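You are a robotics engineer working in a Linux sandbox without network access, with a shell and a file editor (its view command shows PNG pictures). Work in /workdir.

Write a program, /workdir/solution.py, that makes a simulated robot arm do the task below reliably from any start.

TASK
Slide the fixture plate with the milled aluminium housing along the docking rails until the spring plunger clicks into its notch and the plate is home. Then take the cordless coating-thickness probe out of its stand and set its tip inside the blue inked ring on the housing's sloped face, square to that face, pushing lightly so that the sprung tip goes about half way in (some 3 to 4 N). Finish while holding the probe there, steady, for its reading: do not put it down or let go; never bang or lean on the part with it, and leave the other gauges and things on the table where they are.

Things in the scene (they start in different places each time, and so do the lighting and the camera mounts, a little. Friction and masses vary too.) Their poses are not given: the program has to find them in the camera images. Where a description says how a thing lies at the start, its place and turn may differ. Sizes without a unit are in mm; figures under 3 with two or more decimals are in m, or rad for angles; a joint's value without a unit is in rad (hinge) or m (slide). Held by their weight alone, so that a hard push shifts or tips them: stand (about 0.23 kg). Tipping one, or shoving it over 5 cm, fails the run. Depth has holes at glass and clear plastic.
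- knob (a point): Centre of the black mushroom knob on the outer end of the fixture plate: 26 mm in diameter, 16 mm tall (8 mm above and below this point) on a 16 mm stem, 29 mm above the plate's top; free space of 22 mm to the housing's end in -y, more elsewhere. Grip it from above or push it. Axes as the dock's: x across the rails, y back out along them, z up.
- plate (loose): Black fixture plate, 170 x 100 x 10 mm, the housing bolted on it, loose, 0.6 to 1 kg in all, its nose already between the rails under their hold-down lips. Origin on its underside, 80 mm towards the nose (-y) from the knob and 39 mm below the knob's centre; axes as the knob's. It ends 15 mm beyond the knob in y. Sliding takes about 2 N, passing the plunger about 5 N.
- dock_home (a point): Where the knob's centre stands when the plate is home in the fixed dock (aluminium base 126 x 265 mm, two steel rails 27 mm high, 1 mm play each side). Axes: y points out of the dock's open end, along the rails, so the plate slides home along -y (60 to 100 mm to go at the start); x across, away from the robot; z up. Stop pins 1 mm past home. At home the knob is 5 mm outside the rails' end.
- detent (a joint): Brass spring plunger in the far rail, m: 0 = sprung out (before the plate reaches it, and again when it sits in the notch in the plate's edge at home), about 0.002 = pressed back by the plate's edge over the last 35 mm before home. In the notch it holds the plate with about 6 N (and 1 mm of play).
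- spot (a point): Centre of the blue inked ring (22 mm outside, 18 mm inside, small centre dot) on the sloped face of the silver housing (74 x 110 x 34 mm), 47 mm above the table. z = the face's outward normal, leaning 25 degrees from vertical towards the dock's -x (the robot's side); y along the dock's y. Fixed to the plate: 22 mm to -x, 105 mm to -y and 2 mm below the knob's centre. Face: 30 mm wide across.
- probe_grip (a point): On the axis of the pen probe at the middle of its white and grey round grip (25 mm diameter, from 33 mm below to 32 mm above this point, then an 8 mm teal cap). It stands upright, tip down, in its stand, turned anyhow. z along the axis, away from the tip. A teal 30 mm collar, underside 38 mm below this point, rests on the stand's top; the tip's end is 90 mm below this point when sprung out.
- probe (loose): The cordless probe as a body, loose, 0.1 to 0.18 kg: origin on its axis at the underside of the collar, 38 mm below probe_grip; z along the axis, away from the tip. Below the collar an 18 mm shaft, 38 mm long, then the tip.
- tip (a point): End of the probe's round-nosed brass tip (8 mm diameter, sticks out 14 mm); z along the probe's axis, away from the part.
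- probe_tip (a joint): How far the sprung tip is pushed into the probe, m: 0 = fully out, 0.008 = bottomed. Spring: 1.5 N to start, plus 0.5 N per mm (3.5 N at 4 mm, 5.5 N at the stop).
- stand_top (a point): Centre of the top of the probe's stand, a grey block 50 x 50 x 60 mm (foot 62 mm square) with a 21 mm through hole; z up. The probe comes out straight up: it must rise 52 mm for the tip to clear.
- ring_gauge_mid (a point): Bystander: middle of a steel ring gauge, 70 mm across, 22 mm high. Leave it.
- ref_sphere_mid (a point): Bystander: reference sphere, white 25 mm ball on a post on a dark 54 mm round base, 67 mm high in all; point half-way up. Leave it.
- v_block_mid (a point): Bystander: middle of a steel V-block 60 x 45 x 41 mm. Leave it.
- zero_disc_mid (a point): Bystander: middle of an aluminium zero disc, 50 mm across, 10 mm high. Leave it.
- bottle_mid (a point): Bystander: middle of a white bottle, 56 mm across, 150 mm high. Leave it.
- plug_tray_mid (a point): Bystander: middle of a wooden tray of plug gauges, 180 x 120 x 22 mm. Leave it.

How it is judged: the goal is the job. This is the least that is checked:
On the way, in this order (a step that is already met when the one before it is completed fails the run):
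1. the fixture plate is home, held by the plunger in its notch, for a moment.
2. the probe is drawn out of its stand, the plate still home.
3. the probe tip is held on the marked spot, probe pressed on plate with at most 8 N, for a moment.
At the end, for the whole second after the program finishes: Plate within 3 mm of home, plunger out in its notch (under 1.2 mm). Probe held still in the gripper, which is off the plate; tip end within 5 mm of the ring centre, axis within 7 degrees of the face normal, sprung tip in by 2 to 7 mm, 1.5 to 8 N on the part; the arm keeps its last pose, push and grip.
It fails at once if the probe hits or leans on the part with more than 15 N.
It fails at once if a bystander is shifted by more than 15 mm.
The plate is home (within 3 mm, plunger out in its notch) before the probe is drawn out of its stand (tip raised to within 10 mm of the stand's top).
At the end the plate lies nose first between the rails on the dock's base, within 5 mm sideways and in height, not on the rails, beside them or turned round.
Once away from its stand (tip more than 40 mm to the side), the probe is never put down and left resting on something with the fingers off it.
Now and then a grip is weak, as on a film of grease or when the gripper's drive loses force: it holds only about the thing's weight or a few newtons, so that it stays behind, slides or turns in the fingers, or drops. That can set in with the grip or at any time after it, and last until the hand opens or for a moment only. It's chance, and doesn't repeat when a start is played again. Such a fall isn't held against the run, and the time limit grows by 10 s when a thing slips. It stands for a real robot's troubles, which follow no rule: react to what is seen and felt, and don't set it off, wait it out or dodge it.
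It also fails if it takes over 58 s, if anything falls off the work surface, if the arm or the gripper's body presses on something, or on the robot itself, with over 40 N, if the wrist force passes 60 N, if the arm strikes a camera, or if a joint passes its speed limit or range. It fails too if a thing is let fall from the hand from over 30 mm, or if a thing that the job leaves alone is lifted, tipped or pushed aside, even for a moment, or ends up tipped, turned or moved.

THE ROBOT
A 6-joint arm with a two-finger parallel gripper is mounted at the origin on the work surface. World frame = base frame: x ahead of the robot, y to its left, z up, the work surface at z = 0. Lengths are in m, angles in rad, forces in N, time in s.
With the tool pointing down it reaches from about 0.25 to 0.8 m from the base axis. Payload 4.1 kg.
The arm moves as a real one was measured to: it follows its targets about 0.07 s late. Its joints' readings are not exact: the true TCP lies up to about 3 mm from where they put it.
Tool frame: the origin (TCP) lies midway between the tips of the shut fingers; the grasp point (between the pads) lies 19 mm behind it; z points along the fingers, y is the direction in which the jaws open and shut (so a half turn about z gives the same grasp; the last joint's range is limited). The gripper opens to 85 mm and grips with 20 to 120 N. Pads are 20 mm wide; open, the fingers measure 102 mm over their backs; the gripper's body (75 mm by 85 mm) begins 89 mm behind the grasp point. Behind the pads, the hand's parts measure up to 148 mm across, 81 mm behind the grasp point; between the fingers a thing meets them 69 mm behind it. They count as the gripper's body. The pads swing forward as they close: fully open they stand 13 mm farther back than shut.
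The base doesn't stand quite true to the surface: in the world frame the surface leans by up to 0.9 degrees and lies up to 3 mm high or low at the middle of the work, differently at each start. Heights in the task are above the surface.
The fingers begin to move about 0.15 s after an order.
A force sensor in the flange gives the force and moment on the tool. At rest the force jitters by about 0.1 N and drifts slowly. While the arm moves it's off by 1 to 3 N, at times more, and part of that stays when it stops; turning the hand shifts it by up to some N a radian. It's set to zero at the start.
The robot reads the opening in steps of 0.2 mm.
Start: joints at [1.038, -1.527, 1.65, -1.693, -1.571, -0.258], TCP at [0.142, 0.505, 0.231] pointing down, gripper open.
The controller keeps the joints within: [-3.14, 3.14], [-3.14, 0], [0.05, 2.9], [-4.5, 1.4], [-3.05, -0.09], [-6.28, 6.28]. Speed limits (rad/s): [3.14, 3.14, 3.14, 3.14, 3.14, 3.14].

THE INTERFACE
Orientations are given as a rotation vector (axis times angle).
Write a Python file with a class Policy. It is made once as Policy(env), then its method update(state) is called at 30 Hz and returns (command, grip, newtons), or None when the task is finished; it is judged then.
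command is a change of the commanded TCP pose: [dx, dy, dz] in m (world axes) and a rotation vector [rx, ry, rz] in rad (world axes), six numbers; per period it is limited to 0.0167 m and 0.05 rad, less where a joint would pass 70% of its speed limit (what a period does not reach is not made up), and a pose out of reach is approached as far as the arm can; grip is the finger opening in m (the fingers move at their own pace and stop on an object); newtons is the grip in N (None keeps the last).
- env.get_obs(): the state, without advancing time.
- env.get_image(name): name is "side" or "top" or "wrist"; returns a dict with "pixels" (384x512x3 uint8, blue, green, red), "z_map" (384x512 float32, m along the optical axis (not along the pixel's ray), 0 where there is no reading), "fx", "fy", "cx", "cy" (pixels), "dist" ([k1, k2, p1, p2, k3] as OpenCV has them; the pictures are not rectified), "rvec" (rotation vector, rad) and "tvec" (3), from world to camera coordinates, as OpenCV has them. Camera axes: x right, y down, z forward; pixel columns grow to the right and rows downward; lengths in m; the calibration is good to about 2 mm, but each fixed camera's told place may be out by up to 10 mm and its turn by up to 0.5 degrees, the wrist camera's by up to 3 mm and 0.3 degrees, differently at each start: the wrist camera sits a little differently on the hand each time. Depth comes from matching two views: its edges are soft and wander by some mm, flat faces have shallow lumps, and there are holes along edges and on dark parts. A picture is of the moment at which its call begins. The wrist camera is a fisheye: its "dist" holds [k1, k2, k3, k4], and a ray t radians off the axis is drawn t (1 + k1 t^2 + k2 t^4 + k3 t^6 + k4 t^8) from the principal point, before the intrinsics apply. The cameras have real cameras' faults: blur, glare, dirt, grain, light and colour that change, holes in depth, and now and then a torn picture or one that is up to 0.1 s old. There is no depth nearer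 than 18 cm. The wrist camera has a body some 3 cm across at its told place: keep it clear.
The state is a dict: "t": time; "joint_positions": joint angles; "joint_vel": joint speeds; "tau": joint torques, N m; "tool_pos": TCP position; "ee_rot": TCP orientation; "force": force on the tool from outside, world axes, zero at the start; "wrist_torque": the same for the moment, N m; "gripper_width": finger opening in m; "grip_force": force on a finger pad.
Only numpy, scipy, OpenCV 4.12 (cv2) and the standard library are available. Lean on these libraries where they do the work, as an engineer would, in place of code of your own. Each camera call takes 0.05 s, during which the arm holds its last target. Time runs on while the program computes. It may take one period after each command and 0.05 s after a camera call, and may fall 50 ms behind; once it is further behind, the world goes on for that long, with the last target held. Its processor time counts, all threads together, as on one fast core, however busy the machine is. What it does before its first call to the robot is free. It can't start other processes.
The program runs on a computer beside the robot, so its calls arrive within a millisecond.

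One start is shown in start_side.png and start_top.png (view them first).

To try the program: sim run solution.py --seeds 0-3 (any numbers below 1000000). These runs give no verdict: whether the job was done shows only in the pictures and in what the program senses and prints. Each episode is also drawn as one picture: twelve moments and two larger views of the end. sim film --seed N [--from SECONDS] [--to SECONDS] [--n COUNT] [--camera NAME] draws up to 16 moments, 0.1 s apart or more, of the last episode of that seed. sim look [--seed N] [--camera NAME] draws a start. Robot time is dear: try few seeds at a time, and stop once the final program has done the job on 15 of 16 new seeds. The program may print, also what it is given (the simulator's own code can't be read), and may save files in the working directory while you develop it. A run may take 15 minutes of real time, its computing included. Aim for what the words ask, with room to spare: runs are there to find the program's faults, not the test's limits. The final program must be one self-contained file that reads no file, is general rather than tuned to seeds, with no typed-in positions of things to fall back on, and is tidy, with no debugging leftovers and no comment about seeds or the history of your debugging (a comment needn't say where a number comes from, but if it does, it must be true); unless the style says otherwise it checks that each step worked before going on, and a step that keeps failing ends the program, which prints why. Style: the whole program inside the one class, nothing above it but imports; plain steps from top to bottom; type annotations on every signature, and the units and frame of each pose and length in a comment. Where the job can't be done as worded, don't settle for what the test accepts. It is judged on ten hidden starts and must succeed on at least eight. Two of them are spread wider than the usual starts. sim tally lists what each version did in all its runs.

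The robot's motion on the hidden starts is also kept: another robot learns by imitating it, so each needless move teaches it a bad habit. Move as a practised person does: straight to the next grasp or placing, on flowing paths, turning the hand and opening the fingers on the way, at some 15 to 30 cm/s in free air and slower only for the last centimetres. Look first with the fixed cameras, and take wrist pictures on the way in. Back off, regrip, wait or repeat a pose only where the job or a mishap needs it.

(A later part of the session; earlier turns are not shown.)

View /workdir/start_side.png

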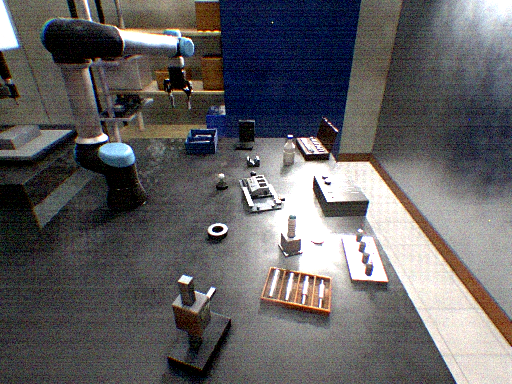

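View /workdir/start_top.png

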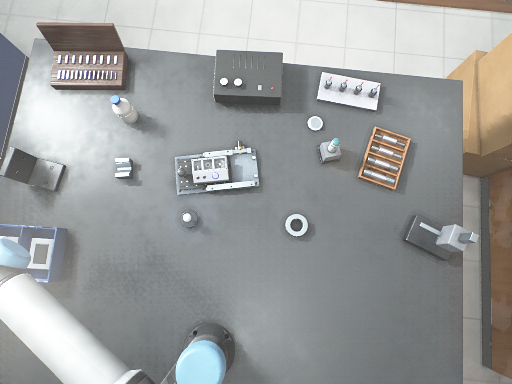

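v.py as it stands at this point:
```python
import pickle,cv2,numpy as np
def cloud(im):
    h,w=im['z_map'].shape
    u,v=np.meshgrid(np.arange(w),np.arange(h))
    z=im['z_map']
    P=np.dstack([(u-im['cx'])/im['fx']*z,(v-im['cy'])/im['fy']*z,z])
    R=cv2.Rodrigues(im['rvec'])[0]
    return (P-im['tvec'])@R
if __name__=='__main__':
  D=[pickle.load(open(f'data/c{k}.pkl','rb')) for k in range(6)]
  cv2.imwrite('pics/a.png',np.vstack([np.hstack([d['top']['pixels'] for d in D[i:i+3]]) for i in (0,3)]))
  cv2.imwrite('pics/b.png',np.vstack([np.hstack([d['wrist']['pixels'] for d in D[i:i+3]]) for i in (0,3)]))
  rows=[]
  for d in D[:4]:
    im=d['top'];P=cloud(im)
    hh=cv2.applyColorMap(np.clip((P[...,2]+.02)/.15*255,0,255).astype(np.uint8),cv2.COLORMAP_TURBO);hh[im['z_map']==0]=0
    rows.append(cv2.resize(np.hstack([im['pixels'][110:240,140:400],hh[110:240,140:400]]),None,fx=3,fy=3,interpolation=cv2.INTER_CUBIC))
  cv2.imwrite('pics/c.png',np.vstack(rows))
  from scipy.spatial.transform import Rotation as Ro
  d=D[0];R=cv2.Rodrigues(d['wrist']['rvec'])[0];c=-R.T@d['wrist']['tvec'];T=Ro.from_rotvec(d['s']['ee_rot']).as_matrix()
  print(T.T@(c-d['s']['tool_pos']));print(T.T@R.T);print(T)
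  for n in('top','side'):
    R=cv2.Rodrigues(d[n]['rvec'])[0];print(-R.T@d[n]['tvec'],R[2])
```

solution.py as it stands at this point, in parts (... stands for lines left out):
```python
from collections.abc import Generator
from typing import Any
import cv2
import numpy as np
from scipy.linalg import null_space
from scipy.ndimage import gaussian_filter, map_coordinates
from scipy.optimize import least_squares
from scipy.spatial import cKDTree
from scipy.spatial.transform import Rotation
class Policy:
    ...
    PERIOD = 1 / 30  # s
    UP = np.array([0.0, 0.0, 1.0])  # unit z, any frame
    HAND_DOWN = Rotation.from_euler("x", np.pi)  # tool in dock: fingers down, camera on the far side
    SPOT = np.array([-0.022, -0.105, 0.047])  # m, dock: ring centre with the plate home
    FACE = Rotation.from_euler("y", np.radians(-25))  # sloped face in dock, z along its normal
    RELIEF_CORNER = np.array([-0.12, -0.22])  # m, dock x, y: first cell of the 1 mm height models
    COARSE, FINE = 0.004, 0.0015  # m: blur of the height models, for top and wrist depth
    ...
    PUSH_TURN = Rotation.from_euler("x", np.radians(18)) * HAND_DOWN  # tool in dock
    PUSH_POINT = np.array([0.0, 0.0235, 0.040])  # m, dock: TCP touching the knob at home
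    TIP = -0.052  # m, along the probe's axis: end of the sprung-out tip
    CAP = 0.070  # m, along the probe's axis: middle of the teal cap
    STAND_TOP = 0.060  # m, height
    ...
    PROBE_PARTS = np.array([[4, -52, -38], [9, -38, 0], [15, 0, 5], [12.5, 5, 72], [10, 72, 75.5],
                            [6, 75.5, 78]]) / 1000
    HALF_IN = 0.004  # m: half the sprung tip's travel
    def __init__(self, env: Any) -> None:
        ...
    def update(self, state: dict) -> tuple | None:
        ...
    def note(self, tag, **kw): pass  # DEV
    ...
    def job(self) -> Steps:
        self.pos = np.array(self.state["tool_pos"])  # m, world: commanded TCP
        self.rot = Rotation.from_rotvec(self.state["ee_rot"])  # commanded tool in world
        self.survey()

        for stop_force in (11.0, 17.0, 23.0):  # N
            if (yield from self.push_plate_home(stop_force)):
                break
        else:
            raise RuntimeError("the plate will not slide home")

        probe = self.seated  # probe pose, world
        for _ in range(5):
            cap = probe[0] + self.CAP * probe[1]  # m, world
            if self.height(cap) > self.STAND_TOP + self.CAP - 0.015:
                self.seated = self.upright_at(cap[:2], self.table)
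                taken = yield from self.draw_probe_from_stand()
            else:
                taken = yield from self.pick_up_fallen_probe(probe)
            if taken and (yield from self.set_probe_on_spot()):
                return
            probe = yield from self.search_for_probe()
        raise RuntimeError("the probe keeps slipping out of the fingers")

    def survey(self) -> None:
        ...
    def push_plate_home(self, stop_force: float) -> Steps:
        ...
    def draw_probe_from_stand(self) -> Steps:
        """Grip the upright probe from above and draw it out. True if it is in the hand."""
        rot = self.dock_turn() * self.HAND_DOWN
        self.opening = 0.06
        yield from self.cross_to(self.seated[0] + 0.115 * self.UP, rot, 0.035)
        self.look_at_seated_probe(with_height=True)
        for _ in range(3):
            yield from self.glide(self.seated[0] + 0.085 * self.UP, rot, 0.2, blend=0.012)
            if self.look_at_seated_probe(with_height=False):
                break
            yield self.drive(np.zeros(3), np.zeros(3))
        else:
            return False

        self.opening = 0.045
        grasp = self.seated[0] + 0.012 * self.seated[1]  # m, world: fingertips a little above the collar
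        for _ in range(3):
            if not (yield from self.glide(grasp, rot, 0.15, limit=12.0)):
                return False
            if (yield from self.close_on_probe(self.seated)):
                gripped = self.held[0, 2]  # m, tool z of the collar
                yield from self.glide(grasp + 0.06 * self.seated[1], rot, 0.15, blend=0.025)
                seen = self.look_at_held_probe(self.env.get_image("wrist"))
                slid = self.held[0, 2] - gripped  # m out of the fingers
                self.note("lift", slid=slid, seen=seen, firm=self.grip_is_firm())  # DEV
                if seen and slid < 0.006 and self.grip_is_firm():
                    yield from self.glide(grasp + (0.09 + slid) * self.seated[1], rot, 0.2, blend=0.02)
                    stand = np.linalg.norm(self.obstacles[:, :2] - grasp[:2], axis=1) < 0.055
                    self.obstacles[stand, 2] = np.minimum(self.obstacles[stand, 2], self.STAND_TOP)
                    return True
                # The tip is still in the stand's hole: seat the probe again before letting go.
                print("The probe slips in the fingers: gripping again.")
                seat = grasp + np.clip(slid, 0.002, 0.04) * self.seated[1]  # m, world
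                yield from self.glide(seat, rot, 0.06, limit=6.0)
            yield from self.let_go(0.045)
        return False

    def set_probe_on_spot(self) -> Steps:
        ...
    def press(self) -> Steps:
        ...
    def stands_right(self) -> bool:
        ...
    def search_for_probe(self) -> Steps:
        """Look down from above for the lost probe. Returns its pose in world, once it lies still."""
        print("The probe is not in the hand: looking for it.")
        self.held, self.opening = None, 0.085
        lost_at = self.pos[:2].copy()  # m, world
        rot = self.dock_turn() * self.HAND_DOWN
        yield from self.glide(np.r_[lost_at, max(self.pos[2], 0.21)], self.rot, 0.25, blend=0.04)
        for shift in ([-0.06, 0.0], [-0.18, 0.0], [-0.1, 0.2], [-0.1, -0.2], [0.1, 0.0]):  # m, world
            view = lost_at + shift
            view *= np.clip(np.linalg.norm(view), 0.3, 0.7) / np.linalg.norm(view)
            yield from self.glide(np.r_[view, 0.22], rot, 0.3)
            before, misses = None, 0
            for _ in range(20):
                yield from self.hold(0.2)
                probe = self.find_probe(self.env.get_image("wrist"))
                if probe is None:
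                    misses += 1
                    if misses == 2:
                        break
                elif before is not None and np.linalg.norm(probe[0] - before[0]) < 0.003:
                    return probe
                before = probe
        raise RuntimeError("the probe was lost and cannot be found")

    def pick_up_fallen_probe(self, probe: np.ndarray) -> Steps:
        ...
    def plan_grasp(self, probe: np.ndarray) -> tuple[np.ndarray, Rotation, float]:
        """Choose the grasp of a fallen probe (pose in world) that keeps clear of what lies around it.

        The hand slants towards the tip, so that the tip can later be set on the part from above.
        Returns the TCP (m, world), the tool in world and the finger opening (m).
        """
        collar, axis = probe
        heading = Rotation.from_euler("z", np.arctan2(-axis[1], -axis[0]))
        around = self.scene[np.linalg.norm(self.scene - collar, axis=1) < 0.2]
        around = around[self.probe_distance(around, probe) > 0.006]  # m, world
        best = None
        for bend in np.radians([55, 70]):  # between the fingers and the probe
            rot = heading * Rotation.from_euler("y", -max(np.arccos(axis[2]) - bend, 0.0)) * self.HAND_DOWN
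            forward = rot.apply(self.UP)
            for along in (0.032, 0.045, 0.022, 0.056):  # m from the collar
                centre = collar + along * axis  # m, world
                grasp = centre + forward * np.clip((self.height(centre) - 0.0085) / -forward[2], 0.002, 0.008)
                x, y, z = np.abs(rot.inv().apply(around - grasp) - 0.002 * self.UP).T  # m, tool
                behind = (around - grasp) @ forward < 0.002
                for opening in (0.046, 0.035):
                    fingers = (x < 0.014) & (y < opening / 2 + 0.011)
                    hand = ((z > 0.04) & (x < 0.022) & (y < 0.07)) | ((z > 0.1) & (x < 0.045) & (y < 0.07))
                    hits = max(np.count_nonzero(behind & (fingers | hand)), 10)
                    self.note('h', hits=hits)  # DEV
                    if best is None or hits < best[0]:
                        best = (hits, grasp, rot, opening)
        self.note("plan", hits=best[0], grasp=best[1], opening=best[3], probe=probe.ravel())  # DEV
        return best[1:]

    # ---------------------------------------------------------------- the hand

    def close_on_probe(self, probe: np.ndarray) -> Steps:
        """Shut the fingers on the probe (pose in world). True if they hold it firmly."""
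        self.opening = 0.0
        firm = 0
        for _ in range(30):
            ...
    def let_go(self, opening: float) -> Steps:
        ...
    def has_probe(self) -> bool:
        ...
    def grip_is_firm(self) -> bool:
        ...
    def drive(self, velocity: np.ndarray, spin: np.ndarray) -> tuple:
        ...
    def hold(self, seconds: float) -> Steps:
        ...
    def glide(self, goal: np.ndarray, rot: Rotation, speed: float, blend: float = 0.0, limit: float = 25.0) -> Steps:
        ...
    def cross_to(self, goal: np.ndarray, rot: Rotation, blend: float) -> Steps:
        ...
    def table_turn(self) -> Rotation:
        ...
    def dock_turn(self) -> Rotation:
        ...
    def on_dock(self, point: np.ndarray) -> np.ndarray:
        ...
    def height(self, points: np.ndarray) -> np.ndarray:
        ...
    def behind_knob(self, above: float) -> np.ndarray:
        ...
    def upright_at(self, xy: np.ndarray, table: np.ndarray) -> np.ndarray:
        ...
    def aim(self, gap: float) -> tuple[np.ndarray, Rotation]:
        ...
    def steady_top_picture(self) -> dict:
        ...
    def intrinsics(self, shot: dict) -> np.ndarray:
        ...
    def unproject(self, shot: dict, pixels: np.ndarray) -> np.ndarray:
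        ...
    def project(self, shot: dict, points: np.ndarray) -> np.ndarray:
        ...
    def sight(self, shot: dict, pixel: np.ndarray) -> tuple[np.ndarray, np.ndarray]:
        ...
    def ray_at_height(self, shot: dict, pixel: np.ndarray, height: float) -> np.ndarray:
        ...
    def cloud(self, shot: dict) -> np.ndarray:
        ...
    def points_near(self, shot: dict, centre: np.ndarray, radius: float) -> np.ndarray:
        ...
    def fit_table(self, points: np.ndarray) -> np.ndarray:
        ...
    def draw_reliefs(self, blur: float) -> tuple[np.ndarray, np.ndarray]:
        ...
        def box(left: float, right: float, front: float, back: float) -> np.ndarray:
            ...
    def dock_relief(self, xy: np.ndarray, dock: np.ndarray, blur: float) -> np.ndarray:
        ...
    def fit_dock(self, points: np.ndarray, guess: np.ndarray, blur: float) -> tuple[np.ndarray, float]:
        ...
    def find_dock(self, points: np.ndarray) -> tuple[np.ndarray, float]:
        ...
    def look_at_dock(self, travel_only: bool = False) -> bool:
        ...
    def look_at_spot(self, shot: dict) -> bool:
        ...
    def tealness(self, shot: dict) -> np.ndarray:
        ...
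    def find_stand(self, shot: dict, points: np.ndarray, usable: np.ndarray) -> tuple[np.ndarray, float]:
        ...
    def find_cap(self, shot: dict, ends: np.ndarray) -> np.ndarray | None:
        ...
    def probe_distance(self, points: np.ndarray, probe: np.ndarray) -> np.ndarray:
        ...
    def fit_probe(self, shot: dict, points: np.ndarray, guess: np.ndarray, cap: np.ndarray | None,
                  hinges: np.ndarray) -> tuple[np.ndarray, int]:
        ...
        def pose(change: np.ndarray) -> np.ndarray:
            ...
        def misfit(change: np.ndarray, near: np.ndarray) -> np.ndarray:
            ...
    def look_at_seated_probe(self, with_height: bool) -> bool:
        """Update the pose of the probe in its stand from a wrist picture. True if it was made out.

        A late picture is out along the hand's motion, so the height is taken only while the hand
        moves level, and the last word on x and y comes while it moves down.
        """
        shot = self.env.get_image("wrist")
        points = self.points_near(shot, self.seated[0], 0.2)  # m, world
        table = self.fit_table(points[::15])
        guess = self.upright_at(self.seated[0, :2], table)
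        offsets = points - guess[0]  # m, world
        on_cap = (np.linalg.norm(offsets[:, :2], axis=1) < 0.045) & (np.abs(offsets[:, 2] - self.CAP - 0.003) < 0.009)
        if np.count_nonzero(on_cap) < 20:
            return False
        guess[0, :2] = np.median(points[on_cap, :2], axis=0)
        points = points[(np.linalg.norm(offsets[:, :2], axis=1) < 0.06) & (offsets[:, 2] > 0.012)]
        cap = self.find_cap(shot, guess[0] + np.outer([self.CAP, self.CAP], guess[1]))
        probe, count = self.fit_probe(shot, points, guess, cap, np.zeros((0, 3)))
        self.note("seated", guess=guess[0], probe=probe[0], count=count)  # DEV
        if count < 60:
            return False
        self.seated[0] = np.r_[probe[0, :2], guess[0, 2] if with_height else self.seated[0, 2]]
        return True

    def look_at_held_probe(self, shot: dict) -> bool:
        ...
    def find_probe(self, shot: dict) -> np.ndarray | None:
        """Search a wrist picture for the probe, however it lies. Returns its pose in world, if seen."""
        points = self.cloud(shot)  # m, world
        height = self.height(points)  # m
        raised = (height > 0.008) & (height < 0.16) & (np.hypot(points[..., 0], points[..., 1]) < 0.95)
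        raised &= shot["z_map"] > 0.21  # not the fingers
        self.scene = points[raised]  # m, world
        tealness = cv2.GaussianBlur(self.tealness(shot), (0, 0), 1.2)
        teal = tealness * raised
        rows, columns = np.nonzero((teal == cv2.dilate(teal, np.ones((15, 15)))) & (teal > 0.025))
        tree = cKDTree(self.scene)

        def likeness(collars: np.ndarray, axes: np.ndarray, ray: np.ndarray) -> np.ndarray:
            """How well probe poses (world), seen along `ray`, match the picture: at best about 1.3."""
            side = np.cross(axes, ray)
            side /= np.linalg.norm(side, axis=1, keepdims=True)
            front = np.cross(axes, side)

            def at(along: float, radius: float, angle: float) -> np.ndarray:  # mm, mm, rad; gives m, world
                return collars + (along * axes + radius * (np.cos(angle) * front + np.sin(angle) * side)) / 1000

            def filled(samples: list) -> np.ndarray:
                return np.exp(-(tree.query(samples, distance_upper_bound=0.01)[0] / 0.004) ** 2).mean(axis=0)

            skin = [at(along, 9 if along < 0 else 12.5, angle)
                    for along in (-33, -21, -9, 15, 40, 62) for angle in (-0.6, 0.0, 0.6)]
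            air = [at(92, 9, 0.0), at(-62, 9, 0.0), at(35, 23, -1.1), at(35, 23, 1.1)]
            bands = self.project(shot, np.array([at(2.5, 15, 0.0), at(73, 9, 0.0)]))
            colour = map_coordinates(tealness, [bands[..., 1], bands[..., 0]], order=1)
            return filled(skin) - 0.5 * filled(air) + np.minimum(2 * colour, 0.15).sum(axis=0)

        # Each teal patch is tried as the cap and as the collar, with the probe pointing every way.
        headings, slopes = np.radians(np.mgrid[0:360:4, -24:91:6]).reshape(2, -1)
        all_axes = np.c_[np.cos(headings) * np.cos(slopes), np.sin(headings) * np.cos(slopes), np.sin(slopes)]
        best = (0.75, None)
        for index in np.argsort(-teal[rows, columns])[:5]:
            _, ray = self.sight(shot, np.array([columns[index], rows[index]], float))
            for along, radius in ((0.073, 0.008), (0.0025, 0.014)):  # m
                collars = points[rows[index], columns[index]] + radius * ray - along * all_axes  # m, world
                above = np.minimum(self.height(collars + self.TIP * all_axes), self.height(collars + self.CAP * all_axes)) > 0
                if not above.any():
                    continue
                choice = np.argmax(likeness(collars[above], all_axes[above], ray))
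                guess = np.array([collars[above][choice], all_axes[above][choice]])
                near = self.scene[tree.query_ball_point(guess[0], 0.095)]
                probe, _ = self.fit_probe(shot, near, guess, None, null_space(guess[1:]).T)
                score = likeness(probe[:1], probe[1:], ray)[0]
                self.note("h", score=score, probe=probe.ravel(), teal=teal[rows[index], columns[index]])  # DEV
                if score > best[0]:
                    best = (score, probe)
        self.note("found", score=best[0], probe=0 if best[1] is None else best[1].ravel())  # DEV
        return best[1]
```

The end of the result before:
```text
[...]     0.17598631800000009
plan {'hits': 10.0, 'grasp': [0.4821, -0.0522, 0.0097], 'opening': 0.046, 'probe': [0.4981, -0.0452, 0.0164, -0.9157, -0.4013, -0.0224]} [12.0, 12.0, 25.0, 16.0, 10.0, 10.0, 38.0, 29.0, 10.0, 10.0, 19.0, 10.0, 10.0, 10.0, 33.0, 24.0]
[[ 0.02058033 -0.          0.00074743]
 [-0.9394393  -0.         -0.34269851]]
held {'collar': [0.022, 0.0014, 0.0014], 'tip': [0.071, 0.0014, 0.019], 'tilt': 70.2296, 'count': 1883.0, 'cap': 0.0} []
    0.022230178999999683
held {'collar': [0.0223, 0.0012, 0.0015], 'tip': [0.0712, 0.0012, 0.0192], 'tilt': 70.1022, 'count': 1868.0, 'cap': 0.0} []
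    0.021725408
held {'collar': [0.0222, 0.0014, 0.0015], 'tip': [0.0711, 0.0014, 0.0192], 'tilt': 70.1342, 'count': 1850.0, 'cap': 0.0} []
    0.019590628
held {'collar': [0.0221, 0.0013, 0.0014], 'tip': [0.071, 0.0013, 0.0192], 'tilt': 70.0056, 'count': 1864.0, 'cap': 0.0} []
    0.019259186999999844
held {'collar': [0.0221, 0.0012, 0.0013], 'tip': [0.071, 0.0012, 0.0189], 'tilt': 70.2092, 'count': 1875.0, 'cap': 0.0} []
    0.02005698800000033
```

```bash
cd /workdir; python3 - <<'E'
s=open('solution.py').read()
s=s.replace("best = (0.75, None)","best = (0.85, None)").replace("hand)), 10)","hand)), 30)  # a few are strays")
s=s.replace('''            before, misses = None, 0
            for _ in range(20):
''','''            if self.look_at_seated_probe(with_height=False):
                return self.seated
            before, misses = None, 0
            for _ in range(20):
''')
s=s.replace('''        table = self.fit_table(points[::15])
''','''        if len(points) < 5000:
            return False
        table = self.fit_table(points[::15])
''')
s=s.replace('''            cap = probe[0] + self.CAP * probe[1]  # m, world
            if self.height(cap) > self.STAND_TOP + self.CAP - 0.015:
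                self.seated = self.upright_at(cap[:2], self.table)
''','''            if probe is self.seated:
''')
open('solution.py','w').write(s)
E
cat solution.py harness.py > dev.py; cat dev.py drop.py > devdrop.py; sim run devdrop.py --seeds 10-13 | grep -v -e ' dock dock' -e seated -e survey -e pushed
```

```text
seed 10: ran (19.56 s, 0.39 s of it while the program computed)
  peaks (forces smoothed over 0.04 s; joint_speed as a share of its limit): {'wrist_N': 13.75, 'joint_speed': 0.57}
  printed:
    7.66 held collar=[-0.0005, -0.0019, 0.0128] tip=[-0.0016, -0.0019, 0.0648] tilt=-1.2382 count=401.0 cap=[232.8952, 276.1332]
    8.01 held collar=[0.0001, -0.0018, 0.0145] tip=[0.0004, -0.0018, 0.0665] tilt=0.2812 count=389.0 cap=[232.937, 276.0138]
    8.01 lift slid=0.0017 seen=1.0 firm=1.0
    drop at 8.681307561177626
    8.56 held collar=[-0.0001, -0.0018, 0.0143] tip=[-0.0002, -0.0018, 0.0663] tilt=-0.1522 count=433.0 cap=[232.8657, 275.87]
    The probe is not in the hand: looking for it.
    10.06 found score=1.1938 probe=[0.4121, 0.0566, 0.0202, -0.902, 0.431, -0.027]
    10.37 found score=1.205 probe=[0.4122, 0.056, 0.02, -0.9024, 0.4305, -0.0176]
    10.37 plan hits=30.0 grasp=[0.3874, 0.0678, 0.0131] opening=0.046 probe=[0.4122, 0.056, 0.02, -0.9024, 0.4305, -0.0176]
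    11.98 found score=1.268 probe=[0.413, 0.0585, 0.0199, -0.905, 0.4245, -0.027]
    11.98 plan hits=30.0 grasp=[0.388, 0.0702, 0.0131] opening=0.046 probe=[0.413, 0.0585, 0.0199, -0.905, 0.4245, -0.027]
    13.66 held collar=[0.0262, -0.0015, 0.0125] tip=[0.0687, -0.0015, 0.0425] tilt=54.7957 count=1850.0 cap=0.0
    14.18 held collar=[0.0272, -0.0016, 0.0131] tip=[0.0696, -0.0016, 0.0433] tilt=54.5282 count=1878.0 cap=0.0
    15.26 held collar=[0.0267, -0.0015, 0.0128] tip=[0.0692, -0.0015, 0.0428] tilt=54.8024 count=1875.0 cap=0.0
    15.71 held collar=[0.0267, -0.0015, 0.0128] tip=[0.0692, -0.0015, 0.0427] tilt=54.8878 count=1869.0 cap=0.0
    15.79 ring score=0.892 shift=[-0.0025, 0.0015, 0.0013]
    16.06 held collar=[0.0265, -0.0013, 0.0127] tip=[0.0689, -0.0013, 0.0428] tilt=54.6777 count=1861.0 cap=0.0
    16.14 ring score=0.7865 shift=[0.001, 0.0, -0.0001]
    18.21 held collar=[0.026, -0.0013, 0.0124] tip=[0.0685, -0.0013, 0.0423] tilt=54.9008 count=1911.0 cap=0.0
    The tip is 0.2 mm from the ring's centre, 0.2 degrees off square.
    18.21 pressed by_travel=0.0043 by_force=0.0049 slid=0.0006 touched=-0.002
    Holding the probe with its tip 4.5 mm in, at 4.0 N.
    data/r4219.pkl slow [(0.0, 0.21), (10.1, 0.1), (10.4, 0.1), (12.0, 0.15)]
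seed 11: stopped at 11.89 s: the arm or the gripper's body pressed on something with over 40 N (11.89 s, 0.33 s of it while the program computed)
  peaks (forces smoothed over 0.04 s; joint_speed as a share of its limit): {'wrist_N': 13.58, 'joint_speed': 0.59}
  printed:
    7.10 held collar=[-0.0004, 0.0007, 0.0118] tip=[-0.0006, 0.0007, 0.0638] tilt=-0.2602 count=363.0 cap=[236.4444, 278.0477]
    7.45 held collar=[-0.0001, 0.0008, 0.0122] tip=[0.0002, 0.0008, 0.0642] tilt=0.3579 count=403.0 cap=[236.478, 278.2975]
    7.45 lift slid=0.0004 seen=1.0 firm=1.0
    drop at 8.760757403138667
    8.03 held collar=[-0.0002, 0.0008, 0.0121] tip=[-0.0002, 0.0008, 0.0641] tilt=-0.0275 count=401.0 cap=[236.8647, 278.1193]
    8.55 held collar=[-0.0001, 0.0007, 0.0115] tip=[-0.0001, 0.0007, 0.0635] tilt=-0.0044 count=395.0 cap=[236.7205, 278.4511]
    8.63 ring score=0.8041 shift=[-0.0015, -0.002, 0.0003]
    8.93 held collar=[-0.0002, 0.0007, 0.0118] tip=[-0.0001, 0.0007, 0.0638] tilt=0.1361 count=409.0 cap=[237.3296, 278.559]
    9.02 ring score=0.9358 shift=[0.0, 0.0, -0.0003]
    The probe is not in the hand: looking for it.
    10.37 found score=1.1128 probe=[0.3705, 0.0979, 0.0098, -0.9824, 0.1824, -0.0411]
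    10.72 found score=1.0999 probe=[0.3696, 0.0985, 0.0095, -0.9849, 0.1691, -0.0377]
    10.72 plan hits=30.0 grasp=[0.3417, 0.1033, 0.0034] opening=0.046 probe=[0.3696, 0.0985, 0.0095, -0.9849, 0.1691, -0.0377]
seed 12: ran (23.58 s, 0.77 s of it while the program computed)
  peaks (forces smoothed over 0.04 s; joint_speed as a share of its limit): {'wrist_N': 11.97, 'joint_speed': 0.66}
  printed:
    8.32 held collar=[-0.0008, -0.0001, 0.0125] tip=[-0.0014, -0.0001, 0.0645] tilt=-0.6471 count=387.0 cap=[235.4724, 277.8531]
    8.67 held collar=[-0.0009, -0.0002, 0.012] tip=[-0.0016, -0.0002, 0.064] tilt=-0.7812 count=392.0 cap=[235.4525, 277.8341]
    8.67 lift slid=-0.0004 seen=1.0 firm=1.0
    drop at 9.658125282514792
    9.85 held collar=[-0.0009, -0.0004, 0.013] tip=[-0.0013, -0.0004, 0.065] tilt=-0.4518 count=413.0 cap=[235.5834, 277.6284]
    The probe is not in the hand: looking for it.
    11.15 found score=0.85 probe=0.0
    11.53 found score=0.85 probe=0.0
    12.80 found score=1.1347 probe=[0.2205, -0.0076, 0.0158, -0.0208, -0.9998, -0.0076]
    13.18 found score=1.1661 probe=[0.2208, -0.0068, 0.0159, -0.029, -0.9994, -0.0182]
    13.18 plan hits=30.0 grasp=[0.22, -0.034, 0.0089] opening=0.046 probe=[0.2208, -0.0068, 0.0159, -0.029, -0.9994, -0.0182]
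    15.75 found score=1.2677 probe=[0.2173, -0.0065, 0.0147, -0.019, -0.9997, -0.0165]
    15.75 plan hits=30.0 grasp=[0.2168, -0.0338, 0.0077] opening=0.035 probe=[0.2173, -0.0065, 0.0147, -0.019, -0.9997, -0.0165]
    17.38 held collar=[0.0269, -0.0002, 0.0113] tip=[0.0695, -0.0002, 0.0411] tilt=55.0873 count=1846.0 cap=0.0
    17.90 held collar=[0.0269, -0.0002, 0.0115] tip=[0.0695, -0.0002, 0.0413] tilt=55.0415 count=1785.0 cap=0.0
    19.32 held collar=[0.027, -0.0001, 0.0114] tip=[0.0696, -0.0001, 0.0413] tilt=55.0096 count=1836.0 cap=0.0
    19.77 held collar=[0.0271, -0.0003, 0.0115] tip=[0.0697, -0.0003, 0.0413] tilt=55.0589 count=1678.0 cap=0.0
    19.85 ring score=0.8455 shift=[-0.0015, 0.0, -0.0009]
    20.15 held collar=[0.0269, -0.0002, 0.0115] tip=[0.0696, -0.0002, 0.0412] tilt=55.13 count=1822.0 cap=0.0
    20.23 ring score=0.8283 shift=[0.001, 0.0, 0.0003]
    22.23 held collar=[0.0266, -0.0002, 0.0112] tip=[0.0692, -0.0002, 0.0409] tilt=55.1176 count=1810.0 cap=0.0
    The tip is 0.0 mm from the ring's centre, 0.0 degrees off square.
    22.23 pressed by_travel=0.0043 by_force=0.0037 slid=0.0005 touched=-0.0017
    Holding the probe with its tip 4.1 mm in, at 3.4 N.
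    data/r6025.pkl slow [(0.0, 0.2), (11.2, 0.16), (11.5, 0.14), (12.8, 0.15), (13.2, 0.15), (15.8, 0.17)]
seed 13: ran (21.01 s, 0.54 s of it while the program computed)
  peaks (forces smoothed over 0.04 s; joint_speed as a share of its limit): {'wrist_N': 14.67, 'joint_speed': 0.58}
  printed:
    8.32 held collar=[-0.0006, 0.0012, 0.0123] tip=[-0.0013, 0.0012, 0.0643] tilt=-0.7032 count=371.0 cap=[237.6103, 277.5959]
    8.67 held collar=[-0.0006, 0.0013, 0.0119] tip=[-0.0011, 0.0013, 0.0639] tilt=-0.5528 count=414.0 cap=[237.6999, 277.7479]
    8.67 lift slid=-0.0004 seen=1.0 firm=1.0
    drop at 9.97738436704483
    9.82 held collar=[-0.0004, 0.0014, 0.0129] tip=[-0.0004, 0.0014, 0.0649] tilt=-0.0114 count=403.0 cap=[237.9644, 277.6551]
    The probe is not in the hand: looking for it.
    11.38 found score=1.2351 probe=[0.4141, 0.0152, 0.0185, -0.884, 0.466, -0.0383]
    11.75 found score=1.1461 probe=[0.4141, 0.0151, 0.0183, -0.8833, 0.4675, -0.0351]
    11.75 plan hits=30.0 grasp=[0.3897, 0.028, 0.0114] opening=0.046 probe=[0.4141, 0.0151, 0.0183, -0.8833, 0.4675, -0.0351]
    13.48 found score=1.2673 probe=[0.4128, 0.0174, 0.0197, -0.8901, 0.4549, -0.0291]
    13.48 plan hits=30.0 grasp=[0.3885, 0.0298, 0.0124] opening=0.046 probe=[0.4128, 0.0174, 0.0197, -0.8901, 0.4549, -0.0291]
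    15.14 held collar=[0.0266, 0.0011, 0.0119] tip=[0.0693, 0.0011, 0.0417] tilt=55.0785 count=1985.0 cap=0.0
    15.66 held collar=[0.027, 0.0014, 0.0121] tip=[0.0695, 0.0014, 0.0421] tilt=54.8049 count=1926.0 cap=0.0
    16.74 held collar=[0.0267, 0.0013, 0.0121] tip=[0.0692, 0.0013, 0.042] tilt=54.7995 count=1770.0 cap=0.0
    17.19 held collar=[0.0271, 0.0013, 0.0122] tip=[0.0696, 0.0013, 0.0421] tilt=54.9334 count=1911.0 cap=0.0
    17.27 ring score=0.8958 shift=[-0.002, 0.001, 0.0003]
    17.54 held collar=[0.0272, 0.0014, 0.0123] tip=[0.0698, 0.0014, 0.0421] tilt=55.0635 count=1911.0 cap=0.0
    17.62 ring score=0.8568 shift=[0.0005, -0.0, -0.0]
    19.66 held collar=[0.0271, 0.0012, 0.0122] tip=[0.0698, 0.0012, 0.0419] tilt=55.1897 count=1885.0 cap=0.0
    The tip is 0.3 mm from the ring's centre, 0.2 degrees off square.
    19.66 pressed by_travel=0.0042 by_force=0.004 slid=0.0001 touched=-0.0017
    Holding the probe with its tip 4.1 mm in, at 3.5 N.
    data/r1633.pkl slow [(0.0, 0.21), (11.4, 0.15), (11.8, 0.17), (13.5, 0.17)]
seed 10 drawn, picture: /workdir/pics/film_28_10.png
seed 11 drawn, picture: /workdir/pics/film_28_11.png
seed 12 drawn, picture: /workdir/pics/film_28_12.png
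seed 13 drawn, picture: /workdir/pics/film_28_13.png
4 run
```

```bash
cd /workdir; sim film --seed 11 --from 10.4 --to 11.9 --n 8 --camera side
```

View /workdir/pics/film_28_11.png

```text
picture: /workdir/pics/part_0_11.png
```

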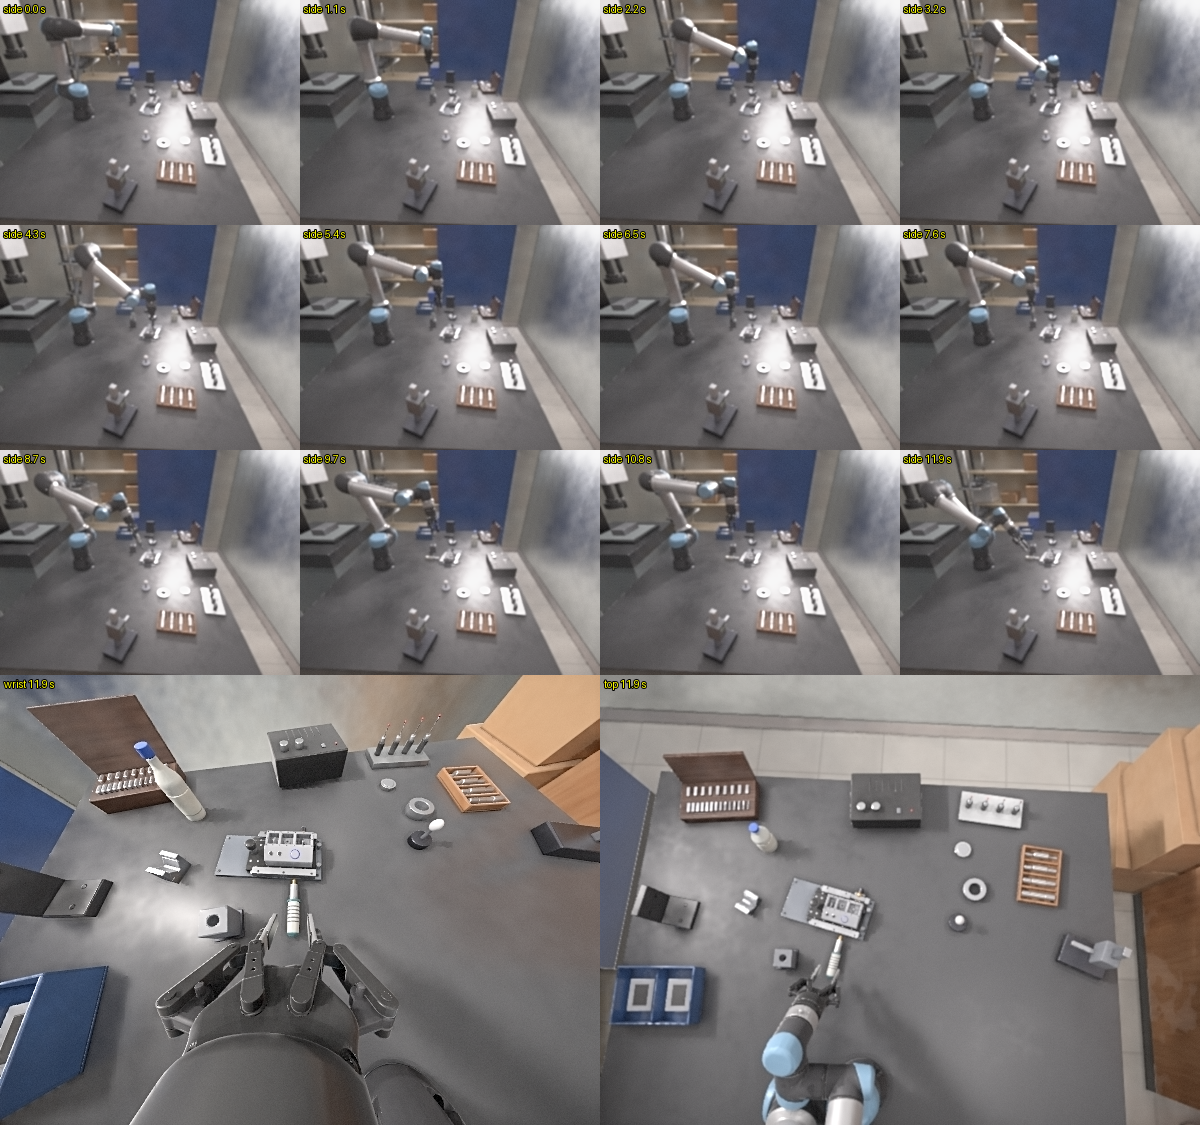

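```bash
cd /workdir; python3 - <<'E'
s=open('solution.py').read()
def between(a,b,new):
    global s
    i=s.index(a);j=s.index(b,i) if b else len(s);s=s[:i]+new+s[j:]
between("        best = None\n        for bend","    # ---------------------------------------------------------------- the hand",'''        options = []
        for bend in np.radians([55, 68, 80]):  # between the fingers and the probe
            rot = heading * Rotation.from_euler("y", -max(np.arccos(axis[2]) - bend, 0.0)) * self.HAND_DOWN
            forward = rot.apply(self.UP)  # world: along the fingers
            for along in (0.032, 0.045, 0.022, 0.056):  # m from the collar
                centre = collar + along * axis  # m, world
                grasp = centre + forward * np.clip((self.height(centre) - 0.0085) / -forward[2], 0.002, 0.008)
                wrist = np.linalg.norm((grasp - 0.33 * forward)[:2])  # m from the base axis, on the way in
                cramped = max(0.23 - wrist, wrist - 0.82, 0.0)  # m: too near the shoulder, or out of reach
                x, y, z = rot.inv().apply(around - grasp).T  # m, tool
                hand = ((z < -0.04) & (np.abs(x) < 0.022)) | ((z < -0.1) & (np.abs(x) < 0.045))
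                for opening in (0.046, 0.035):
                    fingers = (z < 0.002) & (np.abs(x) < 0.014) & (np.abs(y) < opening / 2 + 0.011)
                    hits = np.count_nonzero(fingers | (hand & (np.abs(y) < 0.07)))
                    options.append((max(hits, 30) + 1e5 * cramped, grasp, rot, opening))  # a few hits are strays
        best = min(options, key=lambda option: option[0]); self.note("plan", hits=best[0], grasp=best[1], opening=best[3], probe=probe.ravel())  # DEV
        return min(options, key=lambda option: option[0])[1:]

''')
open('solution.py','w').write(s)
E
cat > loose.py <<'E'

_Logged = Policy
class Policy(_Logged):
    on=False;done=False;n=0
    def note(self,tag,**kw):
        super().note(tag,**kw)
        if tag==TAG:
            self.n+=1
            if self.n==N and not self.done: self.on=True;print('loose')
    def update(self, s):
        r=super().update(s)
        if r is not None and self.on:
            if r[1]>.03: self.on=False;self.done=True
            else: r=(r[0],W,20)
            if int(s['t']*30)%10==0: print('  w',round(s['t'],2),round(s['gripper_width'],4),round(s['grip_force'],1))
        return r
E
cat solution.py harness.py > dev.py; cat dev.py drop.py > devdrop.py
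(cat dev.py; echo "TAG='held';N=1;W=.0275"; cat loose.py) > devl1.py
(cat dev.py; echo "TAG='ring';N=2;W=.0244"; cat loose.py) > devl2.py
F="grep -v -e dock= -e seated -e pushed"
sim run devdrop.py --seeds 11 | $F;  sim run devl1.py --seeds 14 | $F; sim run devl2.py --seeds 15 | $F
```

```text
seed 11: ran (19.77 s, 0.47 s of it while the program computed)
  peaks (forces smoothed over 0.04 s; joint_speed as a share of its limit): {'wrist_N': 13.91, 'joint_speed': 0.59}
  printed:
    7.09 held collar=[-0.0, 0.0005, 0.0127] tip=[0.0006, 0.0005, 0.0647] tilt=0.749 count=379.0 cap=[236.5227, 278.57]
    7.44 held collar=[-0.0001, 0.0006, 0.0126] tip=[0.0005, 0.0006, 0.0645] tilt=0.7374 count=390.0 cap=[236.4624, 278.6623]
    7.44 lift slid=-0.0001 seen=1.0 firm=1.0
    drop at 8.757178528713538
    8.03 held collar=[-0.0003, 0.0005, 0.0125] tip=[0.0001, 0.0005, 0.0645] tilt=0.4327 count=402.0 cap=[236.7989, 278.4242]
    8.54 held collar=[-0.0004, 0.0007, 0.0123] tip=[-0.0002, 0.0007, 0.0643] tilt=0.209 count=406.0 cap=[236.934, 278.5115]
    8.62 ring score=0.7323 shift=[-0.001, -0.002, 0.0001]
    8.93 held collar=[-0.0004, 0.0009, 0.0123] tip=[0.0, 0.0009, 0.0643] tilt=0.5259 count=411.0 cap=[237.3314, 278.7893]
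    9.01 ring score=0.9323 shift=[-0.0005, 0.0, -0.0002]
    The probe is not in the hand: looking for it.
    10.36 found score=1.1193 probe=[0.3709, 0.0982, 0.0098, -0.9829, 0.1799, -0.0388]
    10.72 found score=1.1149 probe=[0.3719, 0.0982, 0.0097, -0.9842, 0.1727, -0.0388]
    10.72 plan hits=30.0 grasp=[0.3427, 0.1033, 0.0034] opening=0.046 probe=[0.3719, 0.0982, 0.0097, -0.9842, 0.1727, -0.0388]
    12.17 found score=1.1591 probe=[0.3728, 0.0994, 0.01, -0.9828, 0.179, -0.0444]
    12.17 plan hits=30.0 grasp=[0.3437, 0.1047, 0.0034] opening=0.046 probe=[0.3728, 0.0994, 0.01, -0.9828, 0.179, -0.0444]
    13.83 held collar=[0.0302, 0.0008, 0.0075] tip=[0.0784, 0.0008, 0.0271] tilt=67.9243 count=2126.0 cap=0.0
    14.35 held collar=[0.0295, 0.001, 0.0073] tip=[0.0776, 0.001, 0.0269] tilt=67.7903 count=2073.0 cap=0.0
    15.40 held collar=[0.0294, 0.0009, 0.0072] tip=[0.0776, 0.0009, 0.0267] tilt=67.9796 count=2099.0 cap=0.0
    15.85 held collar=[0.0293, 0.0008, 0.0072] tip=[0.0775, 0.0008, 0.0268] tilt=67.9515 count=2056.0 cap=0.0
    15.93 ring score=0.8739 shift=[-0.001, -0.0005, 0.0014]
    16.20 held collar=[0.0294, 0.0008, 0.0072] tip=[0.0776, 0.0008, 0.0268] tilt=67.9508 count=2107.0 cap=0.0
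    16.28 ring score=0.7504 shift=[0.0005, 0.0, -0.0001]
    18.42 held collar=[0.0294, 0.0008, 0.0072] tip=[0.0776, 0.0008, 0.0267] tilt=68.0029 count=2074.0 cap=0.0
    The tip is 0.1 mm from the ring's centre, 0.1 degrees off square.
    18.42 pressed by_travel=0.0044 by_force=0.0022 slid=0.0 touched=-0.0028
    Holding the probe with its tip 3.5 mm in, at 2.6 N.
    data/r1789.pkl slow [(0.0, 0.17), (10.4, 0.14), (10.7, 0.13), (12.2, 0.18)]
seed 11 drawn, picture: /workdir/pics/film_29_11.png
1 run
seed 14: ran (14.83 s, 0.12 s of it while the program computed)
  peaks (forces smoothed over 0.04 s; joint_speed as a share of its limit): {'wrist_N': 13.38, 'joint_speed': 0.36}
  printed:
    7.60 held collar=[-0.0013, 0.0005, 0.0126] tip=[-0.002, 0.0005, 0.0646] tilt=-0.8312 count=374.0 cap=[237.1996, 277.8171]
    loose
      w 7.68 0.0236 39.3
    7.95 held collar=[-0.0011, 0.0004, 0.0415] tip=[-0.0009, 0.0004, 0.0935] tilt=0.2817 count=561.0 cap=[239.0859, 258.5396]
    7.95 lift slid=0.029 seen=1.0 firm=0.0
    The probe slips in the fingers: gripping again.
      w 8.03 0.0276 0.0
    9.63 held collar=[-0.0013, 0.0007, 0.0124] tip=[-0.0018, 0.0007, 0.0644] tilt=-0.6351 count=388.0 cap=[237.2261, 278.1175]
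    9.98 held collar=[-0.0008, 0.0006, 0.0134] tip=[-0.0005, 0.0006, 0.0654] tilt=0.2993 count=419.0 cap=[237.2403, 278.2289]
    9.98 lift slid=0.001 seen=1.0 firm=1.0
    10.60 held collar=[-0.001, 0.0006, 0.013] tip=[-0.0011, 0.0006, 0.065] tilt=-0.1784 count=414.0 cap=[237.1025, 277.9445]
    11.08 held collar=[-0.0012, 0.0005, 0.0128] tip=[-0.0013, 0.0005, 0.0648] tilt=-0.2101 count=404.0 cap=[236.7258, 278.1784]
    11.17 ring score=0.8609 shift=[-0.003, -0.0025, 0.0014]
    11.43 held collar=[-0.001, 0.0004, 0.013] tip=[-0.0012, 0.0004, 0.065] tilt=-0.1829 count=423.0 cap=[236.9242, 278.1796]
    11.52 ring score=0.8254 shift=[-0.0, 0.0, -0.0]
    13.48 held collar=[-0.001, 0.0007, 0.0135] tip=[-0.0008, 0.0007, 0.0655] tilt=0.2423 count=435.0 cap=[236.9617, 278.3037]
    The tip is 0.5 mm from the ring's centre, 0.4 degrees off square.
    13.48 pressed by_travel=0.0042 by_force=0.0041 slid=-0.0005 touched=-0.0008
    Holding the probe with its tip 4.2 mm in, at 3.6 N.
    data/r0498.pkl slow [(0.0, 0.18)]
seed 14 drawn, picture: /workdir/pics/film_30_14.png
1 run
seed 15: ran (13.67 s, 0.12 s of it while the program computed)
  peaks (forces smoothed over 0.04 s; joint_speed as a share of its limit): {'wrist_N': 14.15, 'joint_speed': 0.2}
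  printed:
    8.14 held collar=[-0.0006, -0.0027, 0.0112] tip=[-0.0019, -0.0027, 0.0631] tilt=-1.4243 count=336.0 cap=[231.217, 277.3906]
    8.49 held collar=[0.0001, -0.0031, 0.0127] tip=[0.0002, -0.0031, 0.0647] tilt=0.1524 count=361.0 cap=[231.1739, 277.5703]
    8.49 lift slid=0.0016 seen=1.0 firm=1.0
    9.57 held collar=[-0.0002, -0.0028, 0.0118] tip=[-0.0007, -0.0028, 0.0638] tilt=-0.4479 count=390.0 cap=[231.5734, 277.5797]
    10.09 held collar=[-0.0005, -0.0029, 0.0117] tip=[-0.001, -0.0029, 0.0637] tilt=-0.6529 count=378.0 cap=[231.4356, 277.8486]
    10.18 ring score=0.8141 shift=[-0.0025, 0.0, 0.0011]
    10.44 held collar=[-0.0003, -0.0029, 0.0112] tip=[-0.0011, -0.0029, 0.0632] tilt=-0.9056 count=382.0 cap=[231.4662, 277.8689]
    10.53 ring score=0.7801 shift=[0.0, 0.0, 0.0001]
    loose
      w 10.69 0.0241 21.0
      w 11.03 0.0246 13.6
      w 11.36 0.0246 13.6
      w 11.69 0.0246 13.8
      w 12.03 0.0246 13.9
    12.32 held collar=[-0.0005, -0.0031, 0.012] tip=[-0.001, -0.0031, 0.064] tilt=-0.5921 count=402.0 cap=[231.3948, 277.981]
    The tip is 0.2 mm from the ring's centre, 0.3 degrees off square.
    12.32 pressed by_travel=0.0041 by_force=0.004 slid=-0.0007 touched=0.0011
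    Holding the probe with its tip 4.1 mm in, at 3.5 N.
    data/r0196.pkl slow [(0.0, 0.19)]
seed 15 drawn, picture: /workdir/pics/film_31_15.png
1 run
```

```bash
cd /workdir; cat > plot.py <<'E'
import pickle,sys,cv2,numpy as np
g=np.full((1000,1500,3),255,np.uint8)
for j,f in enumerate(sys.argv[1:]):
    L=pickle.load(open(f,'rb'))['log'];t=np.array([l['t'] for l in L]);p=np.array([l['tool_pos'] for l in L])
    v=np.linalg.norm(np.diff(p,axis=0),axis=1)/np.diff(t);o=j*500
    pl=lambda x,y,c:cv2.polylines(g,[np.c_[x,y].astype(np.int32)],False,c,1)
    for k in range(15): cv2.putText(g,str(k),(k*70,o+470),0,.5,(0,0,0))
    for k in range(4): g[o+450-k*120,:1000]=200
    pl(t[1:]*70,o+450-v*1200,(0,0,255));pl(t*70,o+450-p[:,2]*1200,(255,0,0));pl(t*70,o+450-np.array([l['gripper_width'] for l in L])*1200,(0,150,0))
    pl(1250-p[:,1]*480,o+250-p[:,2]*480,(0,0,0));pl(1250-p[:,1]*480,o+560-p[:,0]*480,(150,0,150))
cv2.imwrite('pics/a.png',g)
E
python3 plot.py data/r0196.pkl data/r0498.pkl
(cat dev.py; echo "TAG='ring';N=2;W=.02485"; cat loose.py) > devl2.py;  sim run devl2.py --seeds 15 | grep -v -e dock= -e seated -e pushed
```

View /workdir/pics/a.png

```text
seed 15: ran (13.67 s, 0.16 s of it while the program computed)
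  peaks (forces smoothed over 0.04 s; joint_speed as a share of its limit): {'wrist_N': 12.91, 'joint_speed': 0.2}
  printed:
    8.14 held collar=[-0.0009, -0.0027, 0.0107] tip=[-0.0025, -0.0027, 0.0627] tilt=-1.7463 count=342.0 cap=[231.1868, 277.565]
    8.49 held collar=[0.0, -0.003, 0.0133] tip=[0.0004, -0.003, 0.0653] tilt=0.4421 count=367.0 cap=[231.1939, 277.727]
    8.49 lift slid=0.0026 seen=1.0 firm=1.0
    9.57 held collar=[-0.0004, -0.0028, 0.0119] tip=[-0.0008, -0.0028, 0.0639] tilt=-0.4452 count=396.0 cap=[231.6608, 277.8934]
    10.09 held collar=[-0.0006, -0.0029, 0.0119] tip=[-0.0012, -0.0029, 0.0639] tilt=-0.6774 count=388.0 cap=[231.4412, 277.9829]
    10.18 ring score=0.8106 shift=[-0.0025, 0.0005, 0.0012]
    10.44 held collar=[-0.0005, -0.0029, 0.0114] tip=[-0.0013, -0.0029, 0.0634] tilt=-0.8803 count=387.0 cap=[231.4857, 278.0182]
    10.53 ring score=0.7904 shift=[-0.0, -0.0, 0.0001]
    loose
      w 10.69 0.0246 13.1
      w 11.03 0.0248 2.7
      w 11.36 0.0248 2.7
      w 11.69 0.0248 2.9
      w 12.03 0.0248 3.0
    12.32 held collar=[-0.0009, -0.0032, 0.0116] tip=[-0.0018, -0.0032, 0.0636] tilt=-1.0039 count=390.0 cap=[231.413, 278.0885]
    The tip is 0.5 mm from the ring's centre, 0.2 degrees off square.
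    12.32 pressed by_travel=0.0041 by_force=0.0042 slid=-0.0001 touched=0.001
    Holding the probe with its tip 4.2 mm in, at 3.6 N.
    data/r0196.pkl slow [(0.0, 0.22)]
seed 15 drawn, picture: /workdir/pics/film_32_15.png
1 run
```

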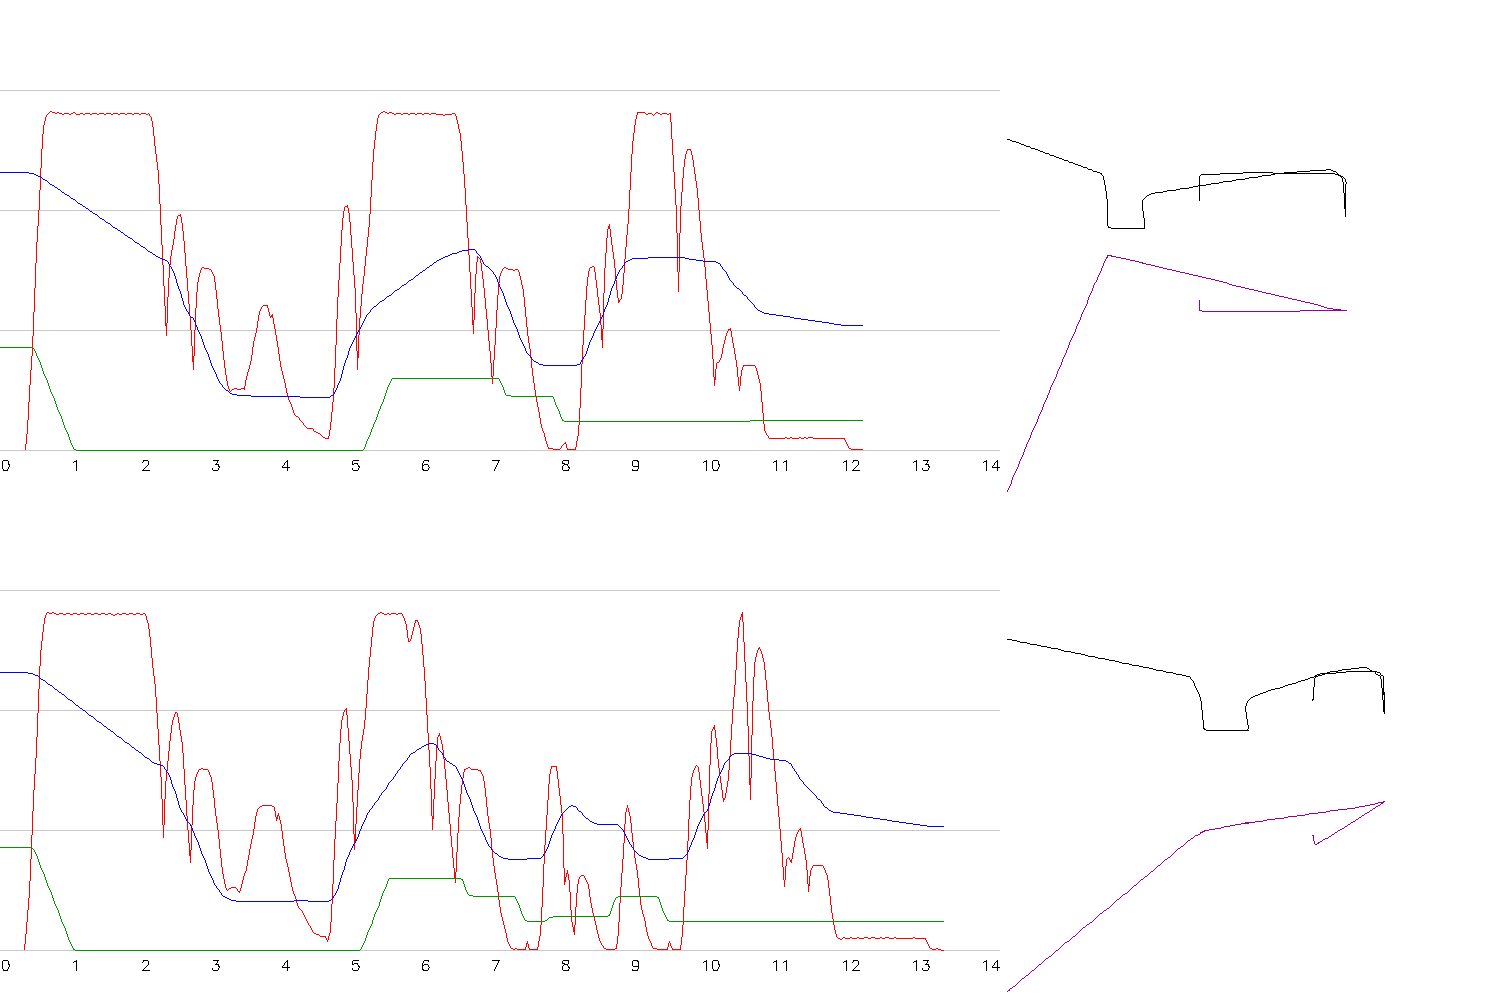

